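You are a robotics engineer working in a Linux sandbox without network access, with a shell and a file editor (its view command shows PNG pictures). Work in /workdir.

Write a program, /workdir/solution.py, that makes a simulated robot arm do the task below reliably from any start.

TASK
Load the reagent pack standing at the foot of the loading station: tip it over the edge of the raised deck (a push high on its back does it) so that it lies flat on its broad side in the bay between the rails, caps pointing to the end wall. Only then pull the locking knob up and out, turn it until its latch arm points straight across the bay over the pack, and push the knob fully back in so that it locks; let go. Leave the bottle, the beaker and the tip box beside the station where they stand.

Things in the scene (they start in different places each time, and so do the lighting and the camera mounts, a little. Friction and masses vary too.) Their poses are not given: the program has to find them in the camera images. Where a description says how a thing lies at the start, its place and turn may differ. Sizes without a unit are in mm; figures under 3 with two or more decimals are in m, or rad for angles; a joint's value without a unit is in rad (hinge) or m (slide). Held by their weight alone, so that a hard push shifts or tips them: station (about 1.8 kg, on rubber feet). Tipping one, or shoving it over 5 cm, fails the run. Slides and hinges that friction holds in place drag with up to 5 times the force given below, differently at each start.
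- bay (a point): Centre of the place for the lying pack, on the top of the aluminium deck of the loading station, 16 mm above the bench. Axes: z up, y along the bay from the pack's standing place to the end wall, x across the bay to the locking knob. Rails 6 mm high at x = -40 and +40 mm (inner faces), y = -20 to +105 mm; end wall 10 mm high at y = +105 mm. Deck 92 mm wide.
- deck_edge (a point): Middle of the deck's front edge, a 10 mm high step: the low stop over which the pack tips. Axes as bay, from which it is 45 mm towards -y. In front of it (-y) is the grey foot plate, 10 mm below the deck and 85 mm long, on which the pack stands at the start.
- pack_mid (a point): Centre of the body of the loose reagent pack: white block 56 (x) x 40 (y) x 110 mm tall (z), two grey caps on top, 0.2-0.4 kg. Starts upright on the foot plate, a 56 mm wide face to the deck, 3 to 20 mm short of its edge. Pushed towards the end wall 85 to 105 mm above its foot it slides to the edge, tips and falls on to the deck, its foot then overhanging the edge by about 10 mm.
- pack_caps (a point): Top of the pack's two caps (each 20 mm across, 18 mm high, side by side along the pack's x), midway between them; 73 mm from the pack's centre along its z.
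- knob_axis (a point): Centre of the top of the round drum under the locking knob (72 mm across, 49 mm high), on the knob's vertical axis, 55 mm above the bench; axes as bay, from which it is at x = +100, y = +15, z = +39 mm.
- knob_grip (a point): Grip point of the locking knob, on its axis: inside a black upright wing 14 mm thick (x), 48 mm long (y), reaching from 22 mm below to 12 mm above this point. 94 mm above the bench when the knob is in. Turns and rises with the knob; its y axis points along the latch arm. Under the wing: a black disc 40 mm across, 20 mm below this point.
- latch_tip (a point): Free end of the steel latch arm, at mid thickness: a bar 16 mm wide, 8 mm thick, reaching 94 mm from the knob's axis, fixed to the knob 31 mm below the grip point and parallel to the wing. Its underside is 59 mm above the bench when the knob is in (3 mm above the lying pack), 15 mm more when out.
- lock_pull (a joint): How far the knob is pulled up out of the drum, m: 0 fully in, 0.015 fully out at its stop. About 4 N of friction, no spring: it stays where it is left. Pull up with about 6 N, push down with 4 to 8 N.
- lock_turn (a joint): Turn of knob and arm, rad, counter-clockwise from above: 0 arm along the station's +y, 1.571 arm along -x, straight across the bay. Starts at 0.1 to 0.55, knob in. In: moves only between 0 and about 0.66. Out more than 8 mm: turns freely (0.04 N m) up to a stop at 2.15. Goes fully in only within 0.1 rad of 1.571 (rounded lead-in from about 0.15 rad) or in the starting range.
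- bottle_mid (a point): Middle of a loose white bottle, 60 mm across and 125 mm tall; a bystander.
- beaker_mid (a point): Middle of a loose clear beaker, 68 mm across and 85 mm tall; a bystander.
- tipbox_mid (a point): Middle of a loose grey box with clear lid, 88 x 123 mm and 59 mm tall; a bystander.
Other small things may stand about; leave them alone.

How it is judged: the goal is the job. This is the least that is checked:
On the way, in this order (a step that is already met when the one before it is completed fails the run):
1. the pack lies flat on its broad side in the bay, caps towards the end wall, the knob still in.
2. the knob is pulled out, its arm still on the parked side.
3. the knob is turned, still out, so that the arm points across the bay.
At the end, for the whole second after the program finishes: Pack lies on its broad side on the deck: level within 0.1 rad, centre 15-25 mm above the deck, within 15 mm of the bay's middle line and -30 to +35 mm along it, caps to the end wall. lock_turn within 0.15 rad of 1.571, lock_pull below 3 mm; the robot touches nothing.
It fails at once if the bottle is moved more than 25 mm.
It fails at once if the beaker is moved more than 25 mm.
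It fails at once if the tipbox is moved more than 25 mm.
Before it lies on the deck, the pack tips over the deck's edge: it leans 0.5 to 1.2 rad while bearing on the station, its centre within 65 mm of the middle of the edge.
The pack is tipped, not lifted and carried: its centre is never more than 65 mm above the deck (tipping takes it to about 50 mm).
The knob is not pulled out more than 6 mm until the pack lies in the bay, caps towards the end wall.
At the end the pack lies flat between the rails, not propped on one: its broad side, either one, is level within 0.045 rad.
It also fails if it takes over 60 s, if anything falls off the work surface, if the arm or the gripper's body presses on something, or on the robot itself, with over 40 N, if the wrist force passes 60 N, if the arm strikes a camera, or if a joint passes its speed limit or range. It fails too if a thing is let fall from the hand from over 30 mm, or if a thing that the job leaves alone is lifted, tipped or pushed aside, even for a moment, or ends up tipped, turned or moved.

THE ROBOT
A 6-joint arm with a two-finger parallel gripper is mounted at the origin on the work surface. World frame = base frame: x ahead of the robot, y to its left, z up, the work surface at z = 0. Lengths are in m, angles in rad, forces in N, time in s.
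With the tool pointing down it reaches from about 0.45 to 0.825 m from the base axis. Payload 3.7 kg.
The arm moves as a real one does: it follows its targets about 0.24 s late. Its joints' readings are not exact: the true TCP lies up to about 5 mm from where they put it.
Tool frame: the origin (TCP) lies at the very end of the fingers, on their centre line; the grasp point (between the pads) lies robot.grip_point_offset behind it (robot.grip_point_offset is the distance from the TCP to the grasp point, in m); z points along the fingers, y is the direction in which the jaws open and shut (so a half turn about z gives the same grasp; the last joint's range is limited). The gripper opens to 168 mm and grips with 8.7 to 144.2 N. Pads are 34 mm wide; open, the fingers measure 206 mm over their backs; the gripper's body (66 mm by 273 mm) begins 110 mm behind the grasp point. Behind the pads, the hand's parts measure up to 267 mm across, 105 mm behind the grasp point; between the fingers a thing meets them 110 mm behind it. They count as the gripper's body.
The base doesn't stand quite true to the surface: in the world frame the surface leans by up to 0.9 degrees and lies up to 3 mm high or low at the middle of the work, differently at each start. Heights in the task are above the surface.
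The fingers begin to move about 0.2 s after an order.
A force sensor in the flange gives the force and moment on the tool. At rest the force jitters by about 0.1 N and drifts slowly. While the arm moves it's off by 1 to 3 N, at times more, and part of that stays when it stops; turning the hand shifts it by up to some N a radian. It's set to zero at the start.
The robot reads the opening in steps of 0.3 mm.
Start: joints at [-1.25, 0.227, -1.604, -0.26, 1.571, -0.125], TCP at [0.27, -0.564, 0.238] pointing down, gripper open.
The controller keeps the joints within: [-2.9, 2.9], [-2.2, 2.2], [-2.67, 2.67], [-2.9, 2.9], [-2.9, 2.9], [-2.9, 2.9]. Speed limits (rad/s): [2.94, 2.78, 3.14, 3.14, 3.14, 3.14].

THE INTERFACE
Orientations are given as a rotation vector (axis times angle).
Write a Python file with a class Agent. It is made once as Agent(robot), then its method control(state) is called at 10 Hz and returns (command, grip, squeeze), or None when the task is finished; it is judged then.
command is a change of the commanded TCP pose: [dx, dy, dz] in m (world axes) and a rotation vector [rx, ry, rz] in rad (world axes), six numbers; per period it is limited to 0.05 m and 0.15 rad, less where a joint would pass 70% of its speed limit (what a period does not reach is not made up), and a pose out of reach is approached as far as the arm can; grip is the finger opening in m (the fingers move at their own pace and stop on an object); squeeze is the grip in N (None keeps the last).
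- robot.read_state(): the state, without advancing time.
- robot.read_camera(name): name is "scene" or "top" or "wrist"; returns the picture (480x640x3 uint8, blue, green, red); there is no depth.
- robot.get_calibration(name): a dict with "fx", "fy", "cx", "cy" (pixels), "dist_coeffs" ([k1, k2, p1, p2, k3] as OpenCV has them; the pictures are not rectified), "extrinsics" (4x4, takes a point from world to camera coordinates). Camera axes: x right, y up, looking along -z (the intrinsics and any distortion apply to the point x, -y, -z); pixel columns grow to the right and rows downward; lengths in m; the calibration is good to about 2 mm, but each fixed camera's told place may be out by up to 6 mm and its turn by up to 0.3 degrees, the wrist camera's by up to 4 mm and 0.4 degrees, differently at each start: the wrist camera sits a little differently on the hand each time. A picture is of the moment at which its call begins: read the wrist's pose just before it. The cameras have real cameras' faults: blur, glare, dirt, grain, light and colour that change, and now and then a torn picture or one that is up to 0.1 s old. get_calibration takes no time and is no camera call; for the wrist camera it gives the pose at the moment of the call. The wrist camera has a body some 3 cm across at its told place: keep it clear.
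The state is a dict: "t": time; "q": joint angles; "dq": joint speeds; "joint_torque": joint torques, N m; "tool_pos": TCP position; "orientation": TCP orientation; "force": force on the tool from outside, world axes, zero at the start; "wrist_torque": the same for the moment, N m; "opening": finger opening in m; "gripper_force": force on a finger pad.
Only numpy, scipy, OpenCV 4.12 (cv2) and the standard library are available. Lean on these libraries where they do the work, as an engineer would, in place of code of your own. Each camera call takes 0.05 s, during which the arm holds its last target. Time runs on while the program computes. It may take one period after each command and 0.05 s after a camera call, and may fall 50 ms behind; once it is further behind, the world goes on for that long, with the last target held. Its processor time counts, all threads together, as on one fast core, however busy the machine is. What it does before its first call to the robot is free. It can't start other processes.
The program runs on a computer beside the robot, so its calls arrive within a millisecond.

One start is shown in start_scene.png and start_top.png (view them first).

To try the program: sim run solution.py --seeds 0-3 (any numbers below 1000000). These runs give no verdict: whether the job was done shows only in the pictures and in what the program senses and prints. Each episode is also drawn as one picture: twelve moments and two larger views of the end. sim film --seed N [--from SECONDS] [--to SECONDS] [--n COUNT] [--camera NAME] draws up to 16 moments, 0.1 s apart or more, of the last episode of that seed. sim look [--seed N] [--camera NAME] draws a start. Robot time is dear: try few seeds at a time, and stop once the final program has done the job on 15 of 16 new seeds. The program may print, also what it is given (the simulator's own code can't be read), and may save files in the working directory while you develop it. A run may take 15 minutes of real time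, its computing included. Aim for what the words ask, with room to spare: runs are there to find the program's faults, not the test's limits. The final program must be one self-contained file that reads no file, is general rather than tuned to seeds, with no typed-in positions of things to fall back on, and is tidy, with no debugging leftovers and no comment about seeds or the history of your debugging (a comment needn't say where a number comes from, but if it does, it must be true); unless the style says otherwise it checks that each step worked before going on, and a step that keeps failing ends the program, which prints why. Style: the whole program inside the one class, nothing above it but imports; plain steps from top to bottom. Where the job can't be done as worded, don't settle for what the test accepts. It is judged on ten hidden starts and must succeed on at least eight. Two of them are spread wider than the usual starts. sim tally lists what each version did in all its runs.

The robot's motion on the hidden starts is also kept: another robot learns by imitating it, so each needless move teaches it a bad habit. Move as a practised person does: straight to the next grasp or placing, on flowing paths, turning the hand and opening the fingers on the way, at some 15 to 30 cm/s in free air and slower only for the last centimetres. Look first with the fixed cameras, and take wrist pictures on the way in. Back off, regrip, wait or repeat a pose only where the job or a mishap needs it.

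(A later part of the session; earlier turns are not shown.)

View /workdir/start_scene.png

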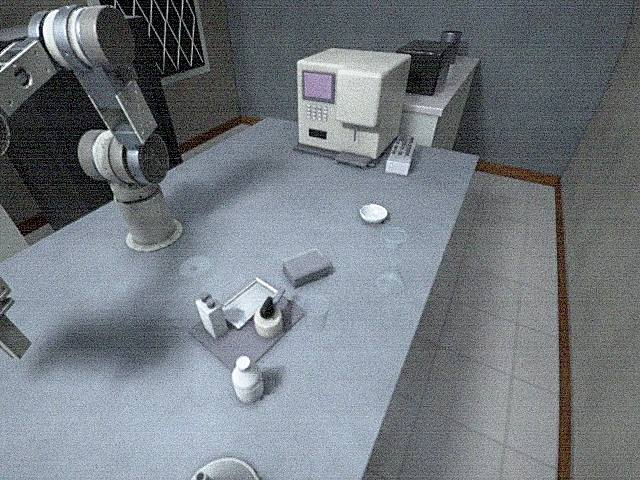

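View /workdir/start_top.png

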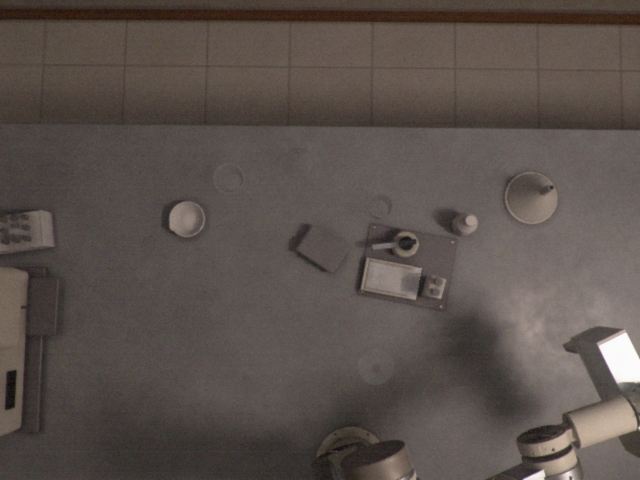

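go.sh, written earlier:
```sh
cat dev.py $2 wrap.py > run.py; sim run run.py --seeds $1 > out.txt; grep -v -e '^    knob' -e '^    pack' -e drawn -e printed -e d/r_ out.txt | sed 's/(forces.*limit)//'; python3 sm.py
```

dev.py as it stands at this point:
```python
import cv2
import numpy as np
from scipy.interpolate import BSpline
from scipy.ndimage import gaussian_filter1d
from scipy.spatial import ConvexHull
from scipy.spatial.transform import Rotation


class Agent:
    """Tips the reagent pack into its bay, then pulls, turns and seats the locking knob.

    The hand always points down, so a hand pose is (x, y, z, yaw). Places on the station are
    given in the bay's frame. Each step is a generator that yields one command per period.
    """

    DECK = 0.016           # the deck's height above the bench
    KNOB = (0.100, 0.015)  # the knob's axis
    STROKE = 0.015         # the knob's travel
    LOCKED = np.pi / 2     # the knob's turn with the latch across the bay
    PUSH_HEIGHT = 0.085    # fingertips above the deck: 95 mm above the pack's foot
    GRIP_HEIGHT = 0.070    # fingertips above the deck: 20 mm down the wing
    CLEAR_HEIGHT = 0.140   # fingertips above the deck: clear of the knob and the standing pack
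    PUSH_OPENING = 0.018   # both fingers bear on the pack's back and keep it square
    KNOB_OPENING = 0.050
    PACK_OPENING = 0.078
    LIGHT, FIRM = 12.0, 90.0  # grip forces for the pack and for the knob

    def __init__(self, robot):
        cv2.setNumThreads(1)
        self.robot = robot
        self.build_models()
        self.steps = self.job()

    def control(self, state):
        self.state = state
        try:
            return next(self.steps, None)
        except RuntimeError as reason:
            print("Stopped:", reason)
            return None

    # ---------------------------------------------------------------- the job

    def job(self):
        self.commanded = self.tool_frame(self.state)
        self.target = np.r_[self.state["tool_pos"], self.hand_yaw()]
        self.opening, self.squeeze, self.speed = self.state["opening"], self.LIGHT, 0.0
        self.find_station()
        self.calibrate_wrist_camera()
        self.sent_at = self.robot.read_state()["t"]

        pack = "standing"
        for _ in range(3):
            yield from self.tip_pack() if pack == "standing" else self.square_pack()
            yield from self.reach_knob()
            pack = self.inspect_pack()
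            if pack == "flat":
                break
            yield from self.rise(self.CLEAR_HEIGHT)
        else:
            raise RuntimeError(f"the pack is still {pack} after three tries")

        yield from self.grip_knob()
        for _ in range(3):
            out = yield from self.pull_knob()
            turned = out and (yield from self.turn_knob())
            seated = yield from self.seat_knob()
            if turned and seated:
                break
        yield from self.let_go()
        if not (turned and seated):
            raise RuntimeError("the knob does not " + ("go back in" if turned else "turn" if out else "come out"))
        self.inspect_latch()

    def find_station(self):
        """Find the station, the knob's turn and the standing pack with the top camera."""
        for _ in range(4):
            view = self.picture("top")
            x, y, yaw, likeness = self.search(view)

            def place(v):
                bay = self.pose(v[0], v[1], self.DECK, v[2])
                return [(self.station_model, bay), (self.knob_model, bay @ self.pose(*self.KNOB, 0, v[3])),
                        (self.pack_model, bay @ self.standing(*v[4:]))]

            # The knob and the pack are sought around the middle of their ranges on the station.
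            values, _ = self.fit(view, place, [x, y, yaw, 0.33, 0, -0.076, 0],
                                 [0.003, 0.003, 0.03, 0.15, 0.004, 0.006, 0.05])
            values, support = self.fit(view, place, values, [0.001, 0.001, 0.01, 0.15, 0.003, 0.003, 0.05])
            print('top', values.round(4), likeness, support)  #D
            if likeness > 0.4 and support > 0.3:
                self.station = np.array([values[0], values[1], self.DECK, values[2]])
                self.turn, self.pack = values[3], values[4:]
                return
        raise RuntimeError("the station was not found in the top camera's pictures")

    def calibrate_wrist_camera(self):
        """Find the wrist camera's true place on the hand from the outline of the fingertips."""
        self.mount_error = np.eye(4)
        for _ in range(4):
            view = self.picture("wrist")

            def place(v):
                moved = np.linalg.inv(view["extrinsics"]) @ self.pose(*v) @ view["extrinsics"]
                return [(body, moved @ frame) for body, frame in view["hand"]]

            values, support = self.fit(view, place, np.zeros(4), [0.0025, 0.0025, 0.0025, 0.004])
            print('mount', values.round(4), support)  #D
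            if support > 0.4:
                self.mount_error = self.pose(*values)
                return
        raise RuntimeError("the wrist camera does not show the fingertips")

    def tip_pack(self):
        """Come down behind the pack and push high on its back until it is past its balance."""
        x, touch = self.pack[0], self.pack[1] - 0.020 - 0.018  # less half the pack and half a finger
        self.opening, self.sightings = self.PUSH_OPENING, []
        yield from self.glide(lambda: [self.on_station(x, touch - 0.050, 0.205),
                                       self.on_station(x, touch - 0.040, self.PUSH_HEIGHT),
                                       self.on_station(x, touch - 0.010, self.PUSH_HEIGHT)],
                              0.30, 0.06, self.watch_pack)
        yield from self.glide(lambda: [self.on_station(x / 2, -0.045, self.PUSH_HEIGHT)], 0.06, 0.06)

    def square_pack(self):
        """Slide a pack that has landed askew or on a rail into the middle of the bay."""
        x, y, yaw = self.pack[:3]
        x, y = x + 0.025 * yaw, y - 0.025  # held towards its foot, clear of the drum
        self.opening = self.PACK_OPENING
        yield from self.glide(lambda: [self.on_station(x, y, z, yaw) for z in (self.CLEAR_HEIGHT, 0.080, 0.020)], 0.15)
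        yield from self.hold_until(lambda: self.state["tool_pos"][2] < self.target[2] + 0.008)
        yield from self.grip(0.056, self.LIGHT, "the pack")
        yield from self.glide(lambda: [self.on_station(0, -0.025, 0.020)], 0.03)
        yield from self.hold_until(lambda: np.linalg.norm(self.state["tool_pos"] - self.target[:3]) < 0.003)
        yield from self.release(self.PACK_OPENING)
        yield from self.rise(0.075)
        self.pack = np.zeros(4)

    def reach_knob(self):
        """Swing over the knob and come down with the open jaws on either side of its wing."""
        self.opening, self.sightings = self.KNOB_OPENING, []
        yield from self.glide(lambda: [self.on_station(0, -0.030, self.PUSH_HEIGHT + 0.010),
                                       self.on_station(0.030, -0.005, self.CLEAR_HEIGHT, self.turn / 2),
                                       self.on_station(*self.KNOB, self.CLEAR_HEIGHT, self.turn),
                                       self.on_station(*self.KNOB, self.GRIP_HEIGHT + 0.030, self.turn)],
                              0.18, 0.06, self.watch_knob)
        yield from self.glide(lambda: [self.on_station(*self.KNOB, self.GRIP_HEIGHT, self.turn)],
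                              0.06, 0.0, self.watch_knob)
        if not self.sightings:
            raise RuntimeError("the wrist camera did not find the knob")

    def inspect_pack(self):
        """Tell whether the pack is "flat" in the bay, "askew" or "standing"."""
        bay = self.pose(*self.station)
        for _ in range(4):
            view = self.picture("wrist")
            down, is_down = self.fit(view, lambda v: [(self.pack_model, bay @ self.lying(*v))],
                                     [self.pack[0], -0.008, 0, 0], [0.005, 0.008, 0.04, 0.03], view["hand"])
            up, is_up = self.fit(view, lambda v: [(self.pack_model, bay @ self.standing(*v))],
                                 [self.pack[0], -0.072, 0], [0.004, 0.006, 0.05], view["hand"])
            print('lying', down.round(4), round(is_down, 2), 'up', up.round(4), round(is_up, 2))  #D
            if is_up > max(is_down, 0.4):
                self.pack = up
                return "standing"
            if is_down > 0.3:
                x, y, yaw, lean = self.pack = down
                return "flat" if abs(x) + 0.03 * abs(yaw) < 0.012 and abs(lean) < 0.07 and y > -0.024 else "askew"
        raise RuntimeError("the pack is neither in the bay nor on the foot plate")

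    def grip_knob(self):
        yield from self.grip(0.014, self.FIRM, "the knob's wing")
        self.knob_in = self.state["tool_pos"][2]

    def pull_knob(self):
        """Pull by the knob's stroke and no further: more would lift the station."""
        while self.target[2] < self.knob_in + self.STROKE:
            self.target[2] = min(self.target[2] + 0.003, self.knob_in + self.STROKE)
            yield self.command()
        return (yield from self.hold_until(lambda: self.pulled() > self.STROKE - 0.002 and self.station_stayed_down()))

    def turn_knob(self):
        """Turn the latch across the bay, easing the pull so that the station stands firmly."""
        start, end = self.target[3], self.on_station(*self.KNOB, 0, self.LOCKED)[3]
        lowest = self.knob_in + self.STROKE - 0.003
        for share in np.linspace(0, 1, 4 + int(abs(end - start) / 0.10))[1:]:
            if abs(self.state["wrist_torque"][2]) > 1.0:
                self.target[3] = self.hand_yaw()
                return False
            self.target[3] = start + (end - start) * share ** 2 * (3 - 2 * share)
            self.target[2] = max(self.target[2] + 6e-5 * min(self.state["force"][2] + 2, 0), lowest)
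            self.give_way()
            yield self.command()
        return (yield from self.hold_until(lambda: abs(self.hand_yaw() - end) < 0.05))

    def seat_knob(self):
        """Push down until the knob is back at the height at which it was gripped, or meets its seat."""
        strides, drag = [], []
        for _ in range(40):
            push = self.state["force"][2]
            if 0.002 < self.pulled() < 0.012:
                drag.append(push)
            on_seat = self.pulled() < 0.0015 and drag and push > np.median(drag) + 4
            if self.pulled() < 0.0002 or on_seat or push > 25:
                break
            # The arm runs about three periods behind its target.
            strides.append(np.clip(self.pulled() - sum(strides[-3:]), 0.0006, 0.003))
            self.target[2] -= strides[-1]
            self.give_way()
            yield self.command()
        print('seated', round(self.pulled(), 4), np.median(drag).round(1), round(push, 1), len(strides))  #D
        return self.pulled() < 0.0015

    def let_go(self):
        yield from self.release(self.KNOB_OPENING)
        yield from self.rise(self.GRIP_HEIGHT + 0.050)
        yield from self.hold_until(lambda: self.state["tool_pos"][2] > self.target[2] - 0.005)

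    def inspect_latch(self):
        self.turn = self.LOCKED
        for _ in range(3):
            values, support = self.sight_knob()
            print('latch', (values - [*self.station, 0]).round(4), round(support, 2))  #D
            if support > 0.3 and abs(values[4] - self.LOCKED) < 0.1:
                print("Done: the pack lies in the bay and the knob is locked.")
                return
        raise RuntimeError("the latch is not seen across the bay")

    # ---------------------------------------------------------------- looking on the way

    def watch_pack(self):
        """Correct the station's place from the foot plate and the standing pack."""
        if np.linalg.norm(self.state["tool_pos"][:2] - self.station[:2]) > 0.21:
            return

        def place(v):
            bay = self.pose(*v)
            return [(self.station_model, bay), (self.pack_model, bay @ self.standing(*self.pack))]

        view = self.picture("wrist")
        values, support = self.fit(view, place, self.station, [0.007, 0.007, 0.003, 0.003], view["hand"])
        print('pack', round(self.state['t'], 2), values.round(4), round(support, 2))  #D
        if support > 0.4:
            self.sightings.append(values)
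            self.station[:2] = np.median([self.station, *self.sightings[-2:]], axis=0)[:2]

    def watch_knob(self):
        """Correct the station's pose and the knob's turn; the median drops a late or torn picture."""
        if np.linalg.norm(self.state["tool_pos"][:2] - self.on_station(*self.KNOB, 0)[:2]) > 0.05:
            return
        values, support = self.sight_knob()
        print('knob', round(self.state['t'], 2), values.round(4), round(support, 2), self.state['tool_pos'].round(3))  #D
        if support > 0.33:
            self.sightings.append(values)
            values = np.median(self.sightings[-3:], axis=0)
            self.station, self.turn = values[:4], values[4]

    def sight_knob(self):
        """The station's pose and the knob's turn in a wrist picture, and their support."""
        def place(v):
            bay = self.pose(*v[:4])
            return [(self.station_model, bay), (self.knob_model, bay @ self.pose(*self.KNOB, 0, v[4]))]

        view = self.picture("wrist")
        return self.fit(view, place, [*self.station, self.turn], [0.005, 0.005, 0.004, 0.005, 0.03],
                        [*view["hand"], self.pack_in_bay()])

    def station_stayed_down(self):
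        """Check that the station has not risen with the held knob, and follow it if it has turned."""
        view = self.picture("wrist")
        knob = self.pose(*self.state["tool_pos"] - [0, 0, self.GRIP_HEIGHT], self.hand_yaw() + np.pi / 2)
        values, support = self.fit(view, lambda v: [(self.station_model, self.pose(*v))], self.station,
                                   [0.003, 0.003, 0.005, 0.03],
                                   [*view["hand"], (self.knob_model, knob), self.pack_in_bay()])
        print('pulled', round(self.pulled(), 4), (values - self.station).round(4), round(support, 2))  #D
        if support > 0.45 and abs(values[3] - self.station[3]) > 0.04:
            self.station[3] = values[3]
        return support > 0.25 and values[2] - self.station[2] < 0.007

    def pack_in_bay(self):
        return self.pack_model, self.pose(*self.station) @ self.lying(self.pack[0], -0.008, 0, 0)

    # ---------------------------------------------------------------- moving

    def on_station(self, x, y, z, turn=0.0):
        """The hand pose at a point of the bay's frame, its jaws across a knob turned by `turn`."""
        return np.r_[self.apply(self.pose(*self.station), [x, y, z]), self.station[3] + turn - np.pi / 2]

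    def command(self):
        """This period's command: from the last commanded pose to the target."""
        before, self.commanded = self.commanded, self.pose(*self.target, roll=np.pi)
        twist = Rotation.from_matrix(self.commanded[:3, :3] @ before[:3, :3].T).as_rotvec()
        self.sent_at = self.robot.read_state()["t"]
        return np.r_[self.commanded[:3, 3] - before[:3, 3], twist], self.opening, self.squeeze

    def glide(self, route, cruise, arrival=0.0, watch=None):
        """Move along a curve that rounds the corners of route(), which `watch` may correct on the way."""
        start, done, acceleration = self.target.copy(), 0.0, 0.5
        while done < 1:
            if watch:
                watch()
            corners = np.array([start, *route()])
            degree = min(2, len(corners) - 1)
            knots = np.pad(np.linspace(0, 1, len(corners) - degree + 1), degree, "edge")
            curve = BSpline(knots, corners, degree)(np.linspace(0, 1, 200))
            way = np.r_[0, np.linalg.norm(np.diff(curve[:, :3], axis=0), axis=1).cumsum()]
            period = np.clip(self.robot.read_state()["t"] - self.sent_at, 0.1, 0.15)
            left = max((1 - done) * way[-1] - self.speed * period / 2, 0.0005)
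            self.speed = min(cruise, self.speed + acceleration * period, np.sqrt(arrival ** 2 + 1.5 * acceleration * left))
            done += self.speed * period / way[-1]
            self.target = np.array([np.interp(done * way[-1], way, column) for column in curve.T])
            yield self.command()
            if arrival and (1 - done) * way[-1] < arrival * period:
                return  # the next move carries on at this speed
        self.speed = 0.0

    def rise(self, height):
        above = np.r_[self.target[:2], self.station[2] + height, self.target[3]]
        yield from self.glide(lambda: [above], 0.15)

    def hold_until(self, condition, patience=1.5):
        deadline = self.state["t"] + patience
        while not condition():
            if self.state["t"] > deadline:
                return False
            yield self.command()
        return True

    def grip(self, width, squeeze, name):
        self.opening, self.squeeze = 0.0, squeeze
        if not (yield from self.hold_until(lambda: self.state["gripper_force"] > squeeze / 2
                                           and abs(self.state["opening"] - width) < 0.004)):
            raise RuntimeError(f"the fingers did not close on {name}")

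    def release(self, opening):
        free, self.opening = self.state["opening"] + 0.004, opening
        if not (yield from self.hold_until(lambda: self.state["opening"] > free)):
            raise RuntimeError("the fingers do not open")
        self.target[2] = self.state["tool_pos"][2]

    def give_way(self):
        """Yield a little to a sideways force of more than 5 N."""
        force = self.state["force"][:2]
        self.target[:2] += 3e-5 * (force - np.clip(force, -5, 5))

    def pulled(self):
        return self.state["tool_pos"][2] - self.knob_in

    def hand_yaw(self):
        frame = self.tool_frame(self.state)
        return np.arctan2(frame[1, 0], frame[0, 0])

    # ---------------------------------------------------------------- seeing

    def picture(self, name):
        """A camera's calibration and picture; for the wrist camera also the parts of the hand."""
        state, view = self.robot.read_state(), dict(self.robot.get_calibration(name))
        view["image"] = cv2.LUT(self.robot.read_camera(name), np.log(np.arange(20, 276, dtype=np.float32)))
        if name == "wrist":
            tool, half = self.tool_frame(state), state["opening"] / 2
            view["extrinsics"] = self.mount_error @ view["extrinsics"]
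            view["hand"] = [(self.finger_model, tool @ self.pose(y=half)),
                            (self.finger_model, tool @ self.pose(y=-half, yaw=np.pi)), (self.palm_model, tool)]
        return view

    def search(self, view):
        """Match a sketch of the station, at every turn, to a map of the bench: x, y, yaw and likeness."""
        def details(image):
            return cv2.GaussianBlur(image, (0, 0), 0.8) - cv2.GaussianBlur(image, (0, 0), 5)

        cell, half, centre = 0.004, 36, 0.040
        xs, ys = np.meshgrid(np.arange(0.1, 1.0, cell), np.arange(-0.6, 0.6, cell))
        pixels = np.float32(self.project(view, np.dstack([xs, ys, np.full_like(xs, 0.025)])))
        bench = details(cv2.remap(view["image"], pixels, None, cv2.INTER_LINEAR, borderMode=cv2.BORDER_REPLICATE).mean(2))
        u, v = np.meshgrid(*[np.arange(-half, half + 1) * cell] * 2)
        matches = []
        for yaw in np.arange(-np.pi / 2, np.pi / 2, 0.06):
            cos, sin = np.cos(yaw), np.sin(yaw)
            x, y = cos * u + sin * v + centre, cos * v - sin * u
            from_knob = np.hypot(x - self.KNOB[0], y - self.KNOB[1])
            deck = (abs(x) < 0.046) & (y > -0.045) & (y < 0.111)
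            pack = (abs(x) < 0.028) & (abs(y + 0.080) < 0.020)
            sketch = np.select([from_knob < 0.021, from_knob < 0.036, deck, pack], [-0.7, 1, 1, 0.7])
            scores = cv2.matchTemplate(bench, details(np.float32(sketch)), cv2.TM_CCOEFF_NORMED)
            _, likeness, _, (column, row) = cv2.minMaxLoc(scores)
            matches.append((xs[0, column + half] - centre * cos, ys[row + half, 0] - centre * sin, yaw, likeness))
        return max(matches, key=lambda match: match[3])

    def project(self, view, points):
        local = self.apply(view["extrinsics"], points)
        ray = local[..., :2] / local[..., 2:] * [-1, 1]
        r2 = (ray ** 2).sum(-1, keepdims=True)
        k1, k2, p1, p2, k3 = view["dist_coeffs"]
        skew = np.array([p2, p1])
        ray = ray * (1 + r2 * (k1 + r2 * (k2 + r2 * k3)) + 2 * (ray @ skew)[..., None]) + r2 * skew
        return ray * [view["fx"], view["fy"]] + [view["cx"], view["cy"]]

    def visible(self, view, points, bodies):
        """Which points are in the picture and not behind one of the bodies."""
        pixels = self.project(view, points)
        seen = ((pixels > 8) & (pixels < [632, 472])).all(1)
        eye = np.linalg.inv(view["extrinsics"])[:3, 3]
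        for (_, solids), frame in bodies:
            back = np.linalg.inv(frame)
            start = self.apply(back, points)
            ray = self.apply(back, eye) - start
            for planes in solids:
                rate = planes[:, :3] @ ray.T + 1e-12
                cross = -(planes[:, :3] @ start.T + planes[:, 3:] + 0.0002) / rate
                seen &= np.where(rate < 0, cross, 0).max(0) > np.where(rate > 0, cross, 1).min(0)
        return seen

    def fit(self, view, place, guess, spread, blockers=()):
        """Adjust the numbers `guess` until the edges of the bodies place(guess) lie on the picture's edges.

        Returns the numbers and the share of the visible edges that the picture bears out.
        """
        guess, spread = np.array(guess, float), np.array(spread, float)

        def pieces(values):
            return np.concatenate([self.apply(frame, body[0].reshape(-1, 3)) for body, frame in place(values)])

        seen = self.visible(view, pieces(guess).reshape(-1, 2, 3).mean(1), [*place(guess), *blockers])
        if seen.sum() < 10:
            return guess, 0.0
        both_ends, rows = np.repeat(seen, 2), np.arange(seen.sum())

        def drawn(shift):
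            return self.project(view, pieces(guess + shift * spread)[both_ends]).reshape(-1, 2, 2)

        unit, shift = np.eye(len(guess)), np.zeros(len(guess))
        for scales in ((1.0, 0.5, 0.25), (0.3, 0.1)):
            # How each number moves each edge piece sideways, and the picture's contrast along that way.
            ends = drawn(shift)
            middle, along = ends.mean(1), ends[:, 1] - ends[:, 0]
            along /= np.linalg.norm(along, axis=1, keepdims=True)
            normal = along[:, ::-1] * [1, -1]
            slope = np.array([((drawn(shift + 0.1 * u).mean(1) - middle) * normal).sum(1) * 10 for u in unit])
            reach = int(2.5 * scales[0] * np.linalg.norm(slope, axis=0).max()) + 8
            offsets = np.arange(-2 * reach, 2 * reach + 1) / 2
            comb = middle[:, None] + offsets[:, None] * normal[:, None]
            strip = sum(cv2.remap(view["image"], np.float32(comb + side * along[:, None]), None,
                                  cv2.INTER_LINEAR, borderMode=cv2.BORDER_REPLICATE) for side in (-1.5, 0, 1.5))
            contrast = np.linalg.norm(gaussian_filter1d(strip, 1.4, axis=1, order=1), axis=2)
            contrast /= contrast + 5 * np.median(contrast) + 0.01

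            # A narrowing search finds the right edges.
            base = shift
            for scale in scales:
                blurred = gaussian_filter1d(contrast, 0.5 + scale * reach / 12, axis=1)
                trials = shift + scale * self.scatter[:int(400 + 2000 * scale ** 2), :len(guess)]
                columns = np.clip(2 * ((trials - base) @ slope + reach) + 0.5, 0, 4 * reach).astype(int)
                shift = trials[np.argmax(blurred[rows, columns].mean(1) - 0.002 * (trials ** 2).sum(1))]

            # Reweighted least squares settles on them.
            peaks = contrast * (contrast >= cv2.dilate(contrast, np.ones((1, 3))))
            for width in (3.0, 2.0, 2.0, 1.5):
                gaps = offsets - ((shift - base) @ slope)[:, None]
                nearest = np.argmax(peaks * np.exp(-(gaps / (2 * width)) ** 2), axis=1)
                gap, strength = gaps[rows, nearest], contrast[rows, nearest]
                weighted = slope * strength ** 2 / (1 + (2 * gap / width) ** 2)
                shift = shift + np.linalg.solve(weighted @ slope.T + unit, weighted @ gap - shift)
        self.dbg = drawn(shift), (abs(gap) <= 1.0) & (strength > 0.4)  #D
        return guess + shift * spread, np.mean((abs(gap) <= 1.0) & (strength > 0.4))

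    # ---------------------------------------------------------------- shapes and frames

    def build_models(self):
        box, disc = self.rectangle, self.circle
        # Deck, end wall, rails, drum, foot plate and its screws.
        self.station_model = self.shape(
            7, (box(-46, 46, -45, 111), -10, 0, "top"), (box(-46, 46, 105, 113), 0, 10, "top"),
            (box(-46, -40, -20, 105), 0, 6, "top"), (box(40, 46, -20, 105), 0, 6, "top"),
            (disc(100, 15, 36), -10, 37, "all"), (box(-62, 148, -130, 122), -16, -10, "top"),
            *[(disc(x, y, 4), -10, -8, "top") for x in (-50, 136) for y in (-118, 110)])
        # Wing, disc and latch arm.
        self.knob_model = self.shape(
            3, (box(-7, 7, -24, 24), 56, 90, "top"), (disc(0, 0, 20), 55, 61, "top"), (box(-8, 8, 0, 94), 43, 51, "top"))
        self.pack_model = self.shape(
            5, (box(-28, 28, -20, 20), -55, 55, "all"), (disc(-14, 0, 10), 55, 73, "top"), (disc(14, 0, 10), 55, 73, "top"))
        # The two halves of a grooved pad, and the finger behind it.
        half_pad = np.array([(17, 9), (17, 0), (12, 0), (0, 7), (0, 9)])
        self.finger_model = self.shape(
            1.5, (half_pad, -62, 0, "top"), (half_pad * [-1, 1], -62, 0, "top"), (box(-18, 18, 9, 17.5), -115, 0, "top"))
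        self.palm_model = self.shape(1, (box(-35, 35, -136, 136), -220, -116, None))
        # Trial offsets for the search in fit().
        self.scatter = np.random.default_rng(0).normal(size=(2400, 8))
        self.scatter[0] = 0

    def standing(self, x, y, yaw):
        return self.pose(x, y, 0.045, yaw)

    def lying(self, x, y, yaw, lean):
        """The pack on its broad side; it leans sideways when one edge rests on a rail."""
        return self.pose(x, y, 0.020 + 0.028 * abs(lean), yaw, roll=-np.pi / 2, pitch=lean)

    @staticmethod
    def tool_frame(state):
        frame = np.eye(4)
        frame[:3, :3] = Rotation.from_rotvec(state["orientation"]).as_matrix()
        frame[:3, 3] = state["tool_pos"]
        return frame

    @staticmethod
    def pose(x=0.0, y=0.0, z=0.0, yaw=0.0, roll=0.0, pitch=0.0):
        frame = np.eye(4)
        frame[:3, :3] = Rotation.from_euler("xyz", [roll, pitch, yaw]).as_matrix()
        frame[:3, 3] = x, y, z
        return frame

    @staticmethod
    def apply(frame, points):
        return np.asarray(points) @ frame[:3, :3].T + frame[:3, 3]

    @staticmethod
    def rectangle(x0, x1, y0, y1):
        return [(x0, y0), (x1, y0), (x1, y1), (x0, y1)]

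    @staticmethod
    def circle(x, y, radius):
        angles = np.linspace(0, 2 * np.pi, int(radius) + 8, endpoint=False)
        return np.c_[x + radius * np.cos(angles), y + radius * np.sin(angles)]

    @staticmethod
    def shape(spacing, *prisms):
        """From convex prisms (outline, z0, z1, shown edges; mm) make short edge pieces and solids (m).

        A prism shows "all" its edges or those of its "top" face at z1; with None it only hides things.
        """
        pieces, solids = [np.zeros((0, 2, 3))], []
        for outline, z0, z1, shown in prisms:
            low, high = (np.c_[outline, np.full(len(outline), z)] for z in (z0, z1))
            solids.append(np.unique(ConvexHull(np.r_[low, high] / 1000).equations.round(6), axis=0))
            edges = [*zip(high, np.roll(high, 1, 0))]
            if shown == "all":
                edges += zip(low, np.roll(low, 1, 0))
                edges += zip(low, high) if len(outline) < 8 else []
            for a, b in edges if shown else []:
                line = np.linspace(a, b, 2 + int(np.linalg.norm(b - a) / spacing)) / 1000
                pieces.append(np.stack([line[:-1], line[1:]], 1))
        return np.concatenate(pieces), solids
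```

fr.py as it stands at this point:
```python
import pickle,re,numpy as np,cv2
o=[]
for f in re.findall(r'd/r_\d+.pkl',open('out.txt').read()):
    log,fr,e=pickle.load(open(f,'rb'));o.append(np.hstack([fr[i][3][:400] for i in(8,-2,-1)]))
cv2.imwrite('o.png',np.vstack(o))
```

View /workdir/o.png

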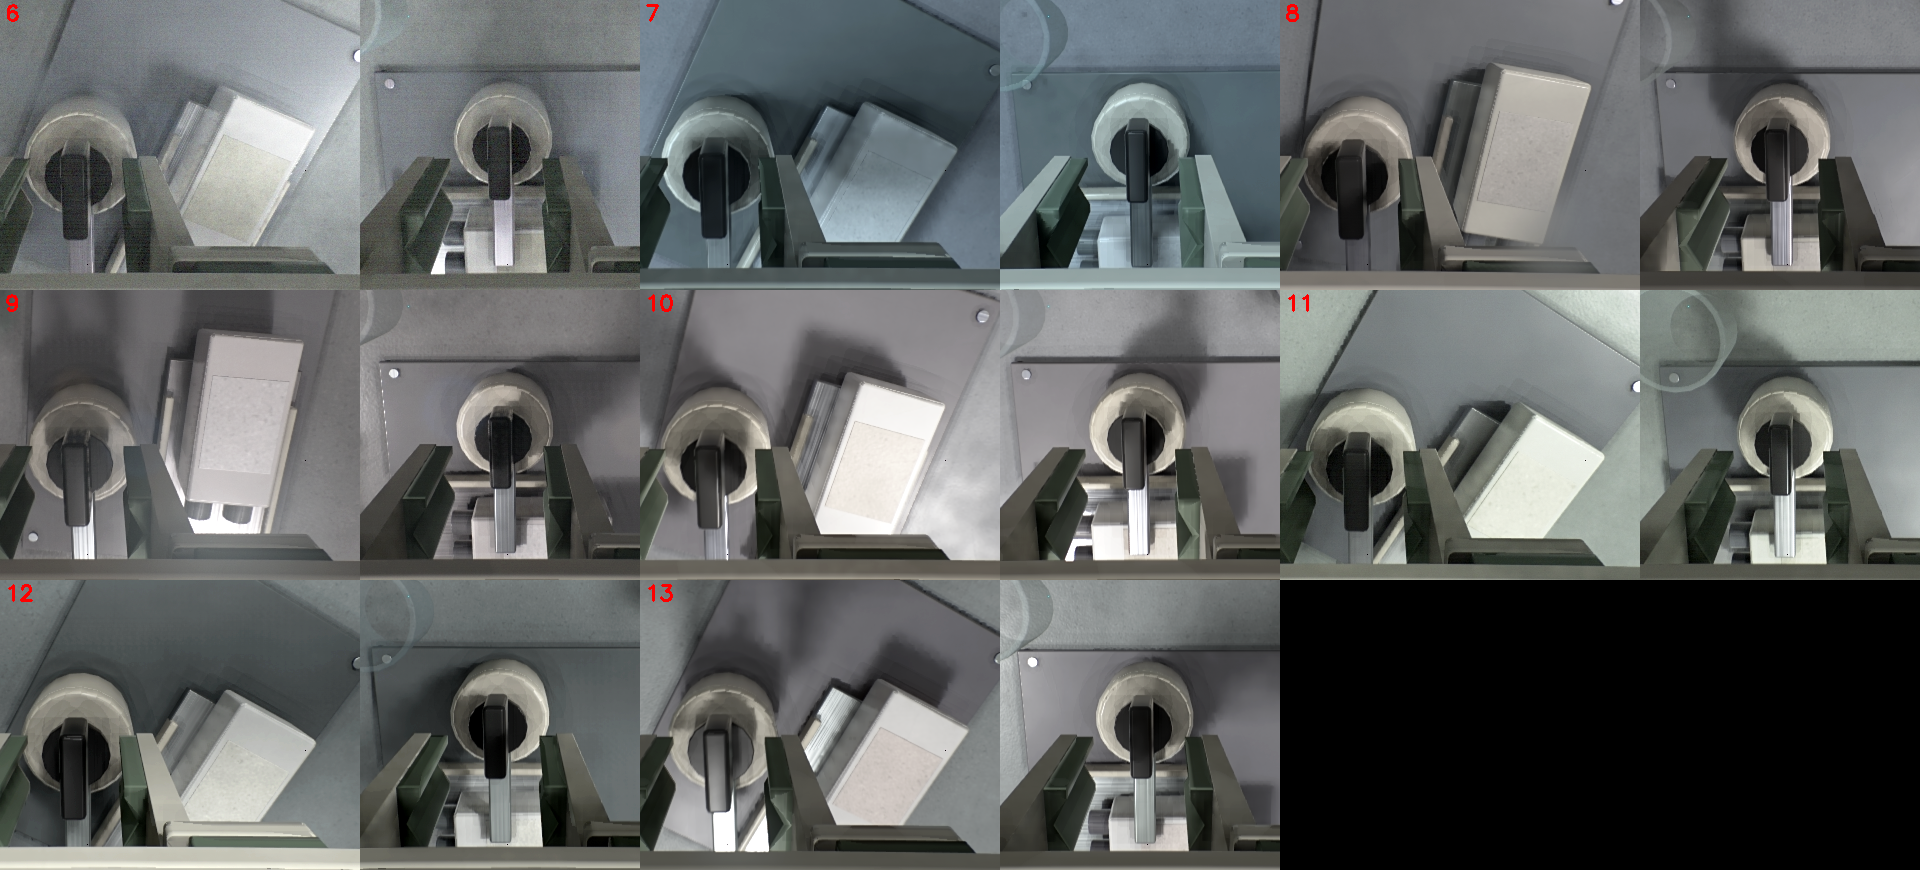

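```bash
cd /workdir; python3 - <<'E'
s=open('dev.py').read()
s=s.replace('''            if self.pulled() < 0.0002 or on_seat or push > 25:
                break
''','''            if on_seat or push > 25:
                self.target[2] += sum(strides[-3:])
                break
            if self.pulled() < 0.0005:
                break
''').replace("0.0006, 0.003)","0.0002, 0.003)")
open('dev.py','w').write(s)
E
cat > mis.py <<'E'

Plain=Agent
class Agent(Plain):
    n=0
    def tip_pack(s):
        s.n+=1
        x,y,a=s.pack
        if s.n==1 and s.station[1]<-.1:
            print('HARNESS: missed push')
            yield from s.glide(lambda:[s.on_station(0,-.1,.2),s.on_station(0.02,.02,.2)],.3)
            return
        if s.n==1:
            to=.016*np.sign(x);print('HARNESS: shift',to)
            s.opening=.095
            yield from s.glide(lambda:[s.on_station(x,y,.23),s.on_station(x,y,.16),s.on_station(x,y,.05)],.25)
            yield from s.hold_until(lambda:False,.3)
            yield from s.grip(.056,20,'x')
            s.sightings=[]
            yield from s.glide(lambda:[s.on_station(to,y,.05)],.03)
            yield from s.hold_until(lambda:False,.4)
            yield from s.release(.08)
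            yield from s.rise(.16)
            s.pack=np.array([to,y,0])
        yield from Plain.tip_pack(s)
E
sh go.sh 6-11 mis.py | grep -v -e mount -e top -e latch; python3 - <<'E'
import pickle,re,numpy as np,cv2
o=[]
for f in re.findall(r'd/r_\d+.pkl',open('/workdir/out.txt').read()):
    log,fr,e=pickle.load(open(f,'rb'));t=[st['t'] for st,_,k in log if k in('rise','grip_knob','')][0]
    o.append(cv2.normalize([x for x in fr if x[1]['t']<=t+.01][-1][3][80:400],None,0,255,cv2.NORM_MINMAX))
cv2.imwrite('o.png',np.vstack([np.hstack(o[:3]),np.hstack(o[3:]),cv2.imread('o.png')]))
E
```

View /workdir/o.png

```text
seed 6: ran (17.77 s, 0.12 s of it while the program computed)
  peaks : {'wrist_N': 14.17, 'joint_speed': 0.38}
    HARNESS: shift 0.016
    lying [ 0.0089 -0.0098 -0.0047 -0.0178] 0.53 up [ 0.0163 -0.0864 -0.0133] 0.14
    pulled 0.0148 [-0.0013 -0.0003  0.003   0.0079] 0.54
    seated 0.0004 7.8 7.8 11
    Done: the pack lies in the bay and the knob is locked.
seed 7: ran (24.67 s, 0.12 s of it while the program computed)
  peaks : {'wrist_N': 21.62, 'joint_speed': 0.36}
    HARNESS: shift -0.016
    lying [-0.0176 -0.0144  0.006   0.0445] 0.54 up [-0.0231 -0.052   0.0387] 0.24
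    lying [-0.0036  0.0017 -0.0184  0.0045] 0.74 up [ 0.0006 -0.0791  0.0027] 0.18
    pulled 0.0131 [0.0002 0.0004 0.0026 0.0039] 0.54
    seated 0.0002 10.7 11.0 11
    Done: the pack lies in the bay and the knob is locked.
seed 8: ran (17.07 s, 0.12 s of it while the program computed)
  peaks : {'wrist_N': 20.51, 'joint_speed': 0.4}
    HARNESS: missed push
    lying [ 0.0105  0.0044 -0.0296  0.0073] 0.39 up [-0.0026 -0.0776  0.0271] 0.64
    lying [-0.002  -0.0057  0.0154 -0.0202] 0.78 up [ 0.0002 -0.0831 -0.0136] 0.19
    pulled 0.014 [-0.0005  0.0004 -0.0006 -0.0041] 0.51
    seated 0.0002 10.0 9.5 11
    Done: the pack lies in the bay and the knob is locked.
seed 9: ran (25.12 s, 0.12 s of it while the program computed)
  peaks : {'wrist_N': 14.15, 'joint_speed': 0.41}
    HARNESS: shift 0.016
    lying [ 0.0164 -0.0113 -0.019  -0.0972] 0.7 up [ 0.013  -0.087  -0.0263] 0.16
    lying [-0.0007 -0.0004  0.0279  0.001 ] 0.47 up [ 0.0027 -0.0794  0.0081] 0.11
    pulled 0.0135 [-0.0021  0.0003  0.0015  0.0021] 0.54
    seated 0.0001 6.6 6.4 12
    Done: the pack lies in the bay and the knob is locked.
  peaks : {'wrist_N': 61.4, 'joint_speed': 0.27}
      7.710e-02] 0.7169042825698853 0.637660485021398
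    HARNESS: shift 0.016
    lying [ 0.0151  0.0063  0.1143 -0.0016] 0.38 up [ 0.0141 -0.0537  0.0161] 0.29
seed 11: ran (24.63 s, 0.08 s of it while the program computed)
  peaks : {'wrist_N': 12.69, 'joint_speed': 0.36}
    HARNESS: shift -0.016
    lying [-0.0252 -0.0063  0.0379  0.0733] 0.71 up [-0.0184 -0.0828 -0.0021] 0.23
    lying [-0.0041  0.0008 -0.0038 -0.0141] 0.69 up [ 0.0034 -0.0802  0.0411] 0.15
    pulled 0.0137 [-0.001   0.0001  0.0007  0.0017] 0.62
    seated 0.0002 3.2 3.6 11
    Done: the pack lies in the bay and the knob is locked.
6 run
6 d/r_1799216147578.pkl grip [-6.  1.  8.] pull -10.4 | turn fz -11.3..2.7 tq -0.23 out 14.8..15.3| seat fz 13.3 lat 10.5
7 d/r_1799216158864.pkl grip [-10.   0.  12.] pull -14.5 | turn fz -4.9..5.7 tq -0.20 out 13.1..15.3| seat fz 20.9 lat 10.8
8 d/r_1799216152419.pkl grip [0. 2. 1.] pull -14.0 | turn fz -9.7..-6.0 tq -0.21 out 14.0..14.7| seat fz 15.4 lat 10.3
9 d/r_1799216157548.pkl grip [ 2. -2. -1.] pull -10.4 | turn fz -9.8..2.3 tq -0.12 out 13.5..14.9| seat fz 9.9 lat 14.6
10 d/r_1799216188589.pkl grip [-5. -0.  6.] pull -6.1 | turn fz -6.4..1.4 tq -0.15 out 13.7..14.8| seat fz 9.4 lat 8.7
Traceback (most recent call last):
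  File "<stdin>", line 6, in <module>
ValueError: all the input array dimensions except for the concatenation axis must match exactly, but along dimension 1, the array at index 0 has size 1920 and the array at index 1 has size 1280
```

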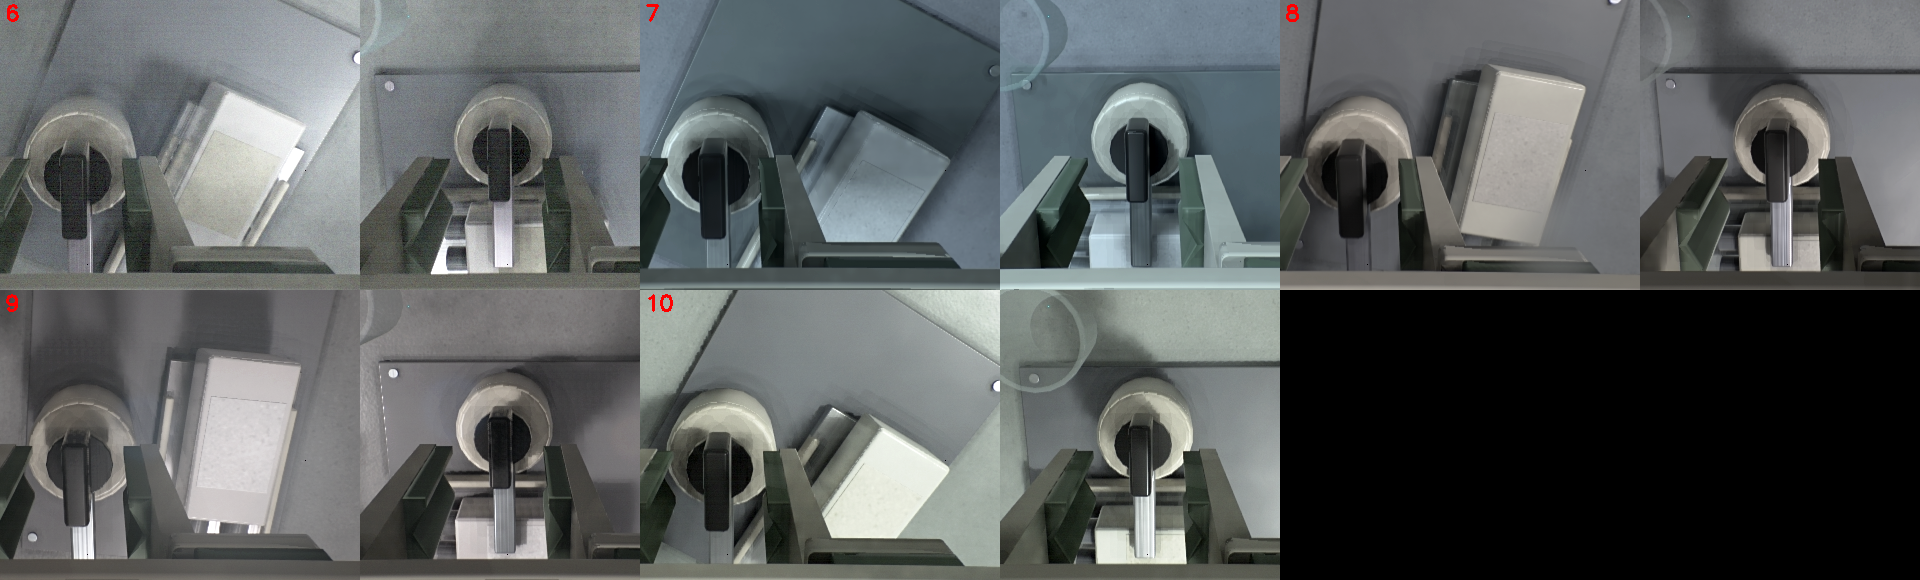

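```bash
cd /workdir; sed -n '/^seed 10:/,/^seed 11:/p' out.txt; sim film --seed 10 --from 7.5 --n 16 --camera wrist
```

```text
seed 10: stopped at 13.53 s: the force at the wrist passed 60 N (13.53 s, 0.09 s of it while the program computed)
  peaks (forces smoothed over 0.04 s; joint_speed as a share of its limit): {'wrist_N': 61.4, 'joint_speed': 0.27}
  printed:
    top [ 5.245e-01 -3.780e-02 -2.500e-01  3.039e-01  5.000e-04 -8.220e-02
      7.710e-02] 0.7169042825698853 0.637660485021398
    mount [-0.003  -0.0021 -0.0024  0.0031] 0.8214285714285714
    HARNESS: shift 0.016
    pack 6.79 [ 0.5246 -0.0378  0.0159 -0.2499] 0.54
    pack 6.94 [ 0.5246 -0.0378  0.0156 -0.2512] 0.53
    pack 7.09 [ 0.5242 -0.0384  0.018  -0.25  ] 0.49
    pack 7.24 [ 0.5248 -0.0375  0.016  -0.2503] 0.4
    pack 7.39 [ 0.5265 -0.0362  0.013  -0.2493] 0.33
    pack 7.54 [ 0.5303 -0.045   0.0146 -0.2505] 0.49
    pack 7.69 [ 0.5312 -0.0445  0.0163 -0.2509] 0.53
    knob 10.14 [ 0.5294 -0.0409  0.0229 -0.2537  0.3434] 0.23 [ 0.583 -0.058  0.156]
    knob 10.29 [ 0.5296 -0.0387  0.0167 -0.2503  0.3183] 0.24 [ 0.606 -0.056  0.153]
    knob 10.44 [ 0.5286 -0.0388  0.0136 -0.2499  0.2856] 0.45 [ 0.621 -0.055  0.141]
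    knob 10.59 [ 0.5292 -0.0388  0.0139 -0.2548  0.2848] 0.53 [ 0.627 -0.054  0.127]
    knob 10.74 [ 0.5292 -0.0387  0.0144 -0.256   0.284 ] 0.58 [ 0.63  -0.054  0.118]
    knob 10.89 [ 0.5291 -0.0386  0.0144 -0.257   0.281 ] 0.55 [ 0.631 -0.053  0.108]
    knob 11.04 [ 0.5292 -0.0386  0.0145 -0.2571  0.2837] 0.55 [ 0.63  -0.052  0.098]
    lying [ 0.0151  0.0063  0.1143 -0.0016] 0.38 up [ 0.0141 -0.0537  0.0161] 0.29
seed 11: ran (24.63 s, 0.08 s of it while the program computed)
picture: /workdir/pics/part_0_10.png
```

View /workdir/pics/part_0_10.png

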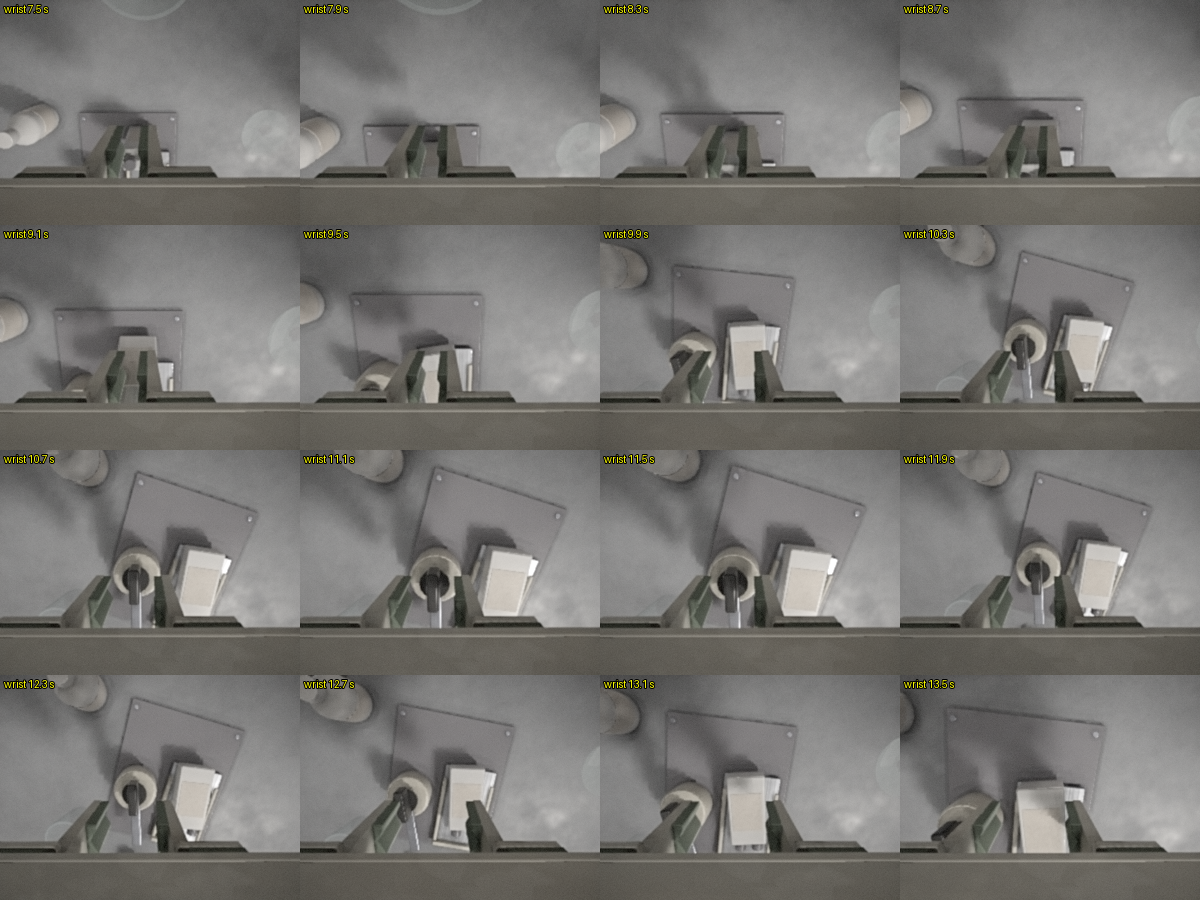

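```bash
cd /workdir; python3 - <<'E'
s=open('dev.py').read()
def rep(a,b):
    global s
    assert a in s,a
    s=s.replace(a,b)
rep('''        x, y, yaw = self.pack[:3]
        x, y = x + 0.025 * yaw, y - 0.025  # held towards its foot, clear of the drum
''','''        y, yaw = -0.040, self.pack[2]  # held near its foot, where the fingers clear the drum
        to_middle = self.pack[1] - y
        x = self.pack[0] + to_middle * yaw
''')
rep("self.on_station(0, -0.025, 0.020)","self.on_station(0, -to_middle, 0.020)")
rep("PACK_OPENING = 0.078","PACK_OPENING = 0.074")
rep('''        while done < 1:
''','''        while done < 1:
            if np.linalg.norm(self.state["force"]) > 30:
                raise RuntimeError("the hand has run into something")
''')
rep('''            down, is_down = self.fit(view, lambda v: [(self.pack_model, bay @ self.lying(*v))],
                                     [self.pack[0], -0.008, 0, 0], [0.005, 0.008, 0.04, 0.03], view["hand"])
''','''            down = [self.pack[0], -0.008, 0, 0]
            for _ in range(3):  # a weak fit is taken further from where it ended
                down, is_down = self.fit(view, lambda v: [(self.pack_model, bay @ self.lying(*v))],
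                                         down, [0.005, 0.008, 0.04, 0.03], view["hand"])
                if is_down > 0.45:
                    break
''')
rep("        self.dbg = drawn(shift), (abs(gap) <= 1.0) & (strength > 0.4)  #D\n","")
open('dev.py','w').write(s)
E
sh go.sh 9-11 mis.py | grep -v -e mount -e '  top' -e latch
```

View /workdir/o.png

```text
seed 9: ran (25.12 s, 0.12 s of it while the program computed)
  peaks : {'wrist_N': 14.11, 'joint_speed': 0.41}
    HARNESS: shift 0.016
    lying [ 0.0164 -0.0113 -0.019  -0.0972] 0.7 up [ 0.013  -0.087  -0.0263] 0.16
    lying [-0.0006 -0.0002  0.0285  0.0004] 0.49 up [ 0.0026 -0.0792  0.013 ] 0.11
    pulled 0.0135 [-0.0021  0.0002  0.0013  0.0024] 0.55
    seated 0.0001 6.6 6.4 12
    Done: the pack lies in the bay and the knob is locked.
seed 10: ran (17.92 s, 0.17 s of it while the program computed)
  peaks : {'wrist_N': 16.95, 'joint_speed': 0.4}
      7.710e-02] 0.7169042825698853 0.637660485021398
    HARNESS: shift 0.016
    lying [ 0.0011  0.0018  0.1577 -0.0201] 0.63 up [ 0.0146 -0.0541 -0.0074] 0.21
    pulled 0.0142 [-0.0002  0.0006  0.0034 -0.0013] 0.51
    seated 0.0002 10.8 10.3 11
    Done: the pack lies in the bay and the knob is locked.
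seed 11: ran (24.51 s, 0.16 s of it while the program computed)
  peaks : {'wrist_N': 13.01, 'joint_speed': 0.36}
    HARNESS: shift -0.016
    lying [-0.024  -0.0034  0.0434  0.09  ] 0.78 up [-0.0182 -0.0815 -0.011 ] 0.22
    lying [-0.004   0.0012 -0.0054 -0.0141] 0.67 up [ 0.0023 -0.0785 -0.0023] 0.11
    pulled 0.0137 [-0.0011  0.0001  0.0005  0.0021] 0.61
    seated 0.0002 3.6 3.4 11
    Done: the pack lies in the bay and the knob is locked.
3 run
9 d/r_1799216637163.pkl grip [ 2. -2. -1.] pull -10.4 | turn fz -9.8..2.6 tq -0.12 out 13.5..14.9| seat fz 9.9 lat 14.6
10 d/r_1799216632782.pkl grip [-7.  1.  8.] pull -14.1 | turn fz -8.1..-4.6 tq -0.11 out 14.2..14.7| seat fz 14.4 lat 12.1
11 d/r_1799216645127.pkl grip [-4. -1.  5.] pull -6.1 | turn fz -6.1..0.2 tq -0.15 out 13.7..14.9| seat fz 9.6 lat 9.0
```

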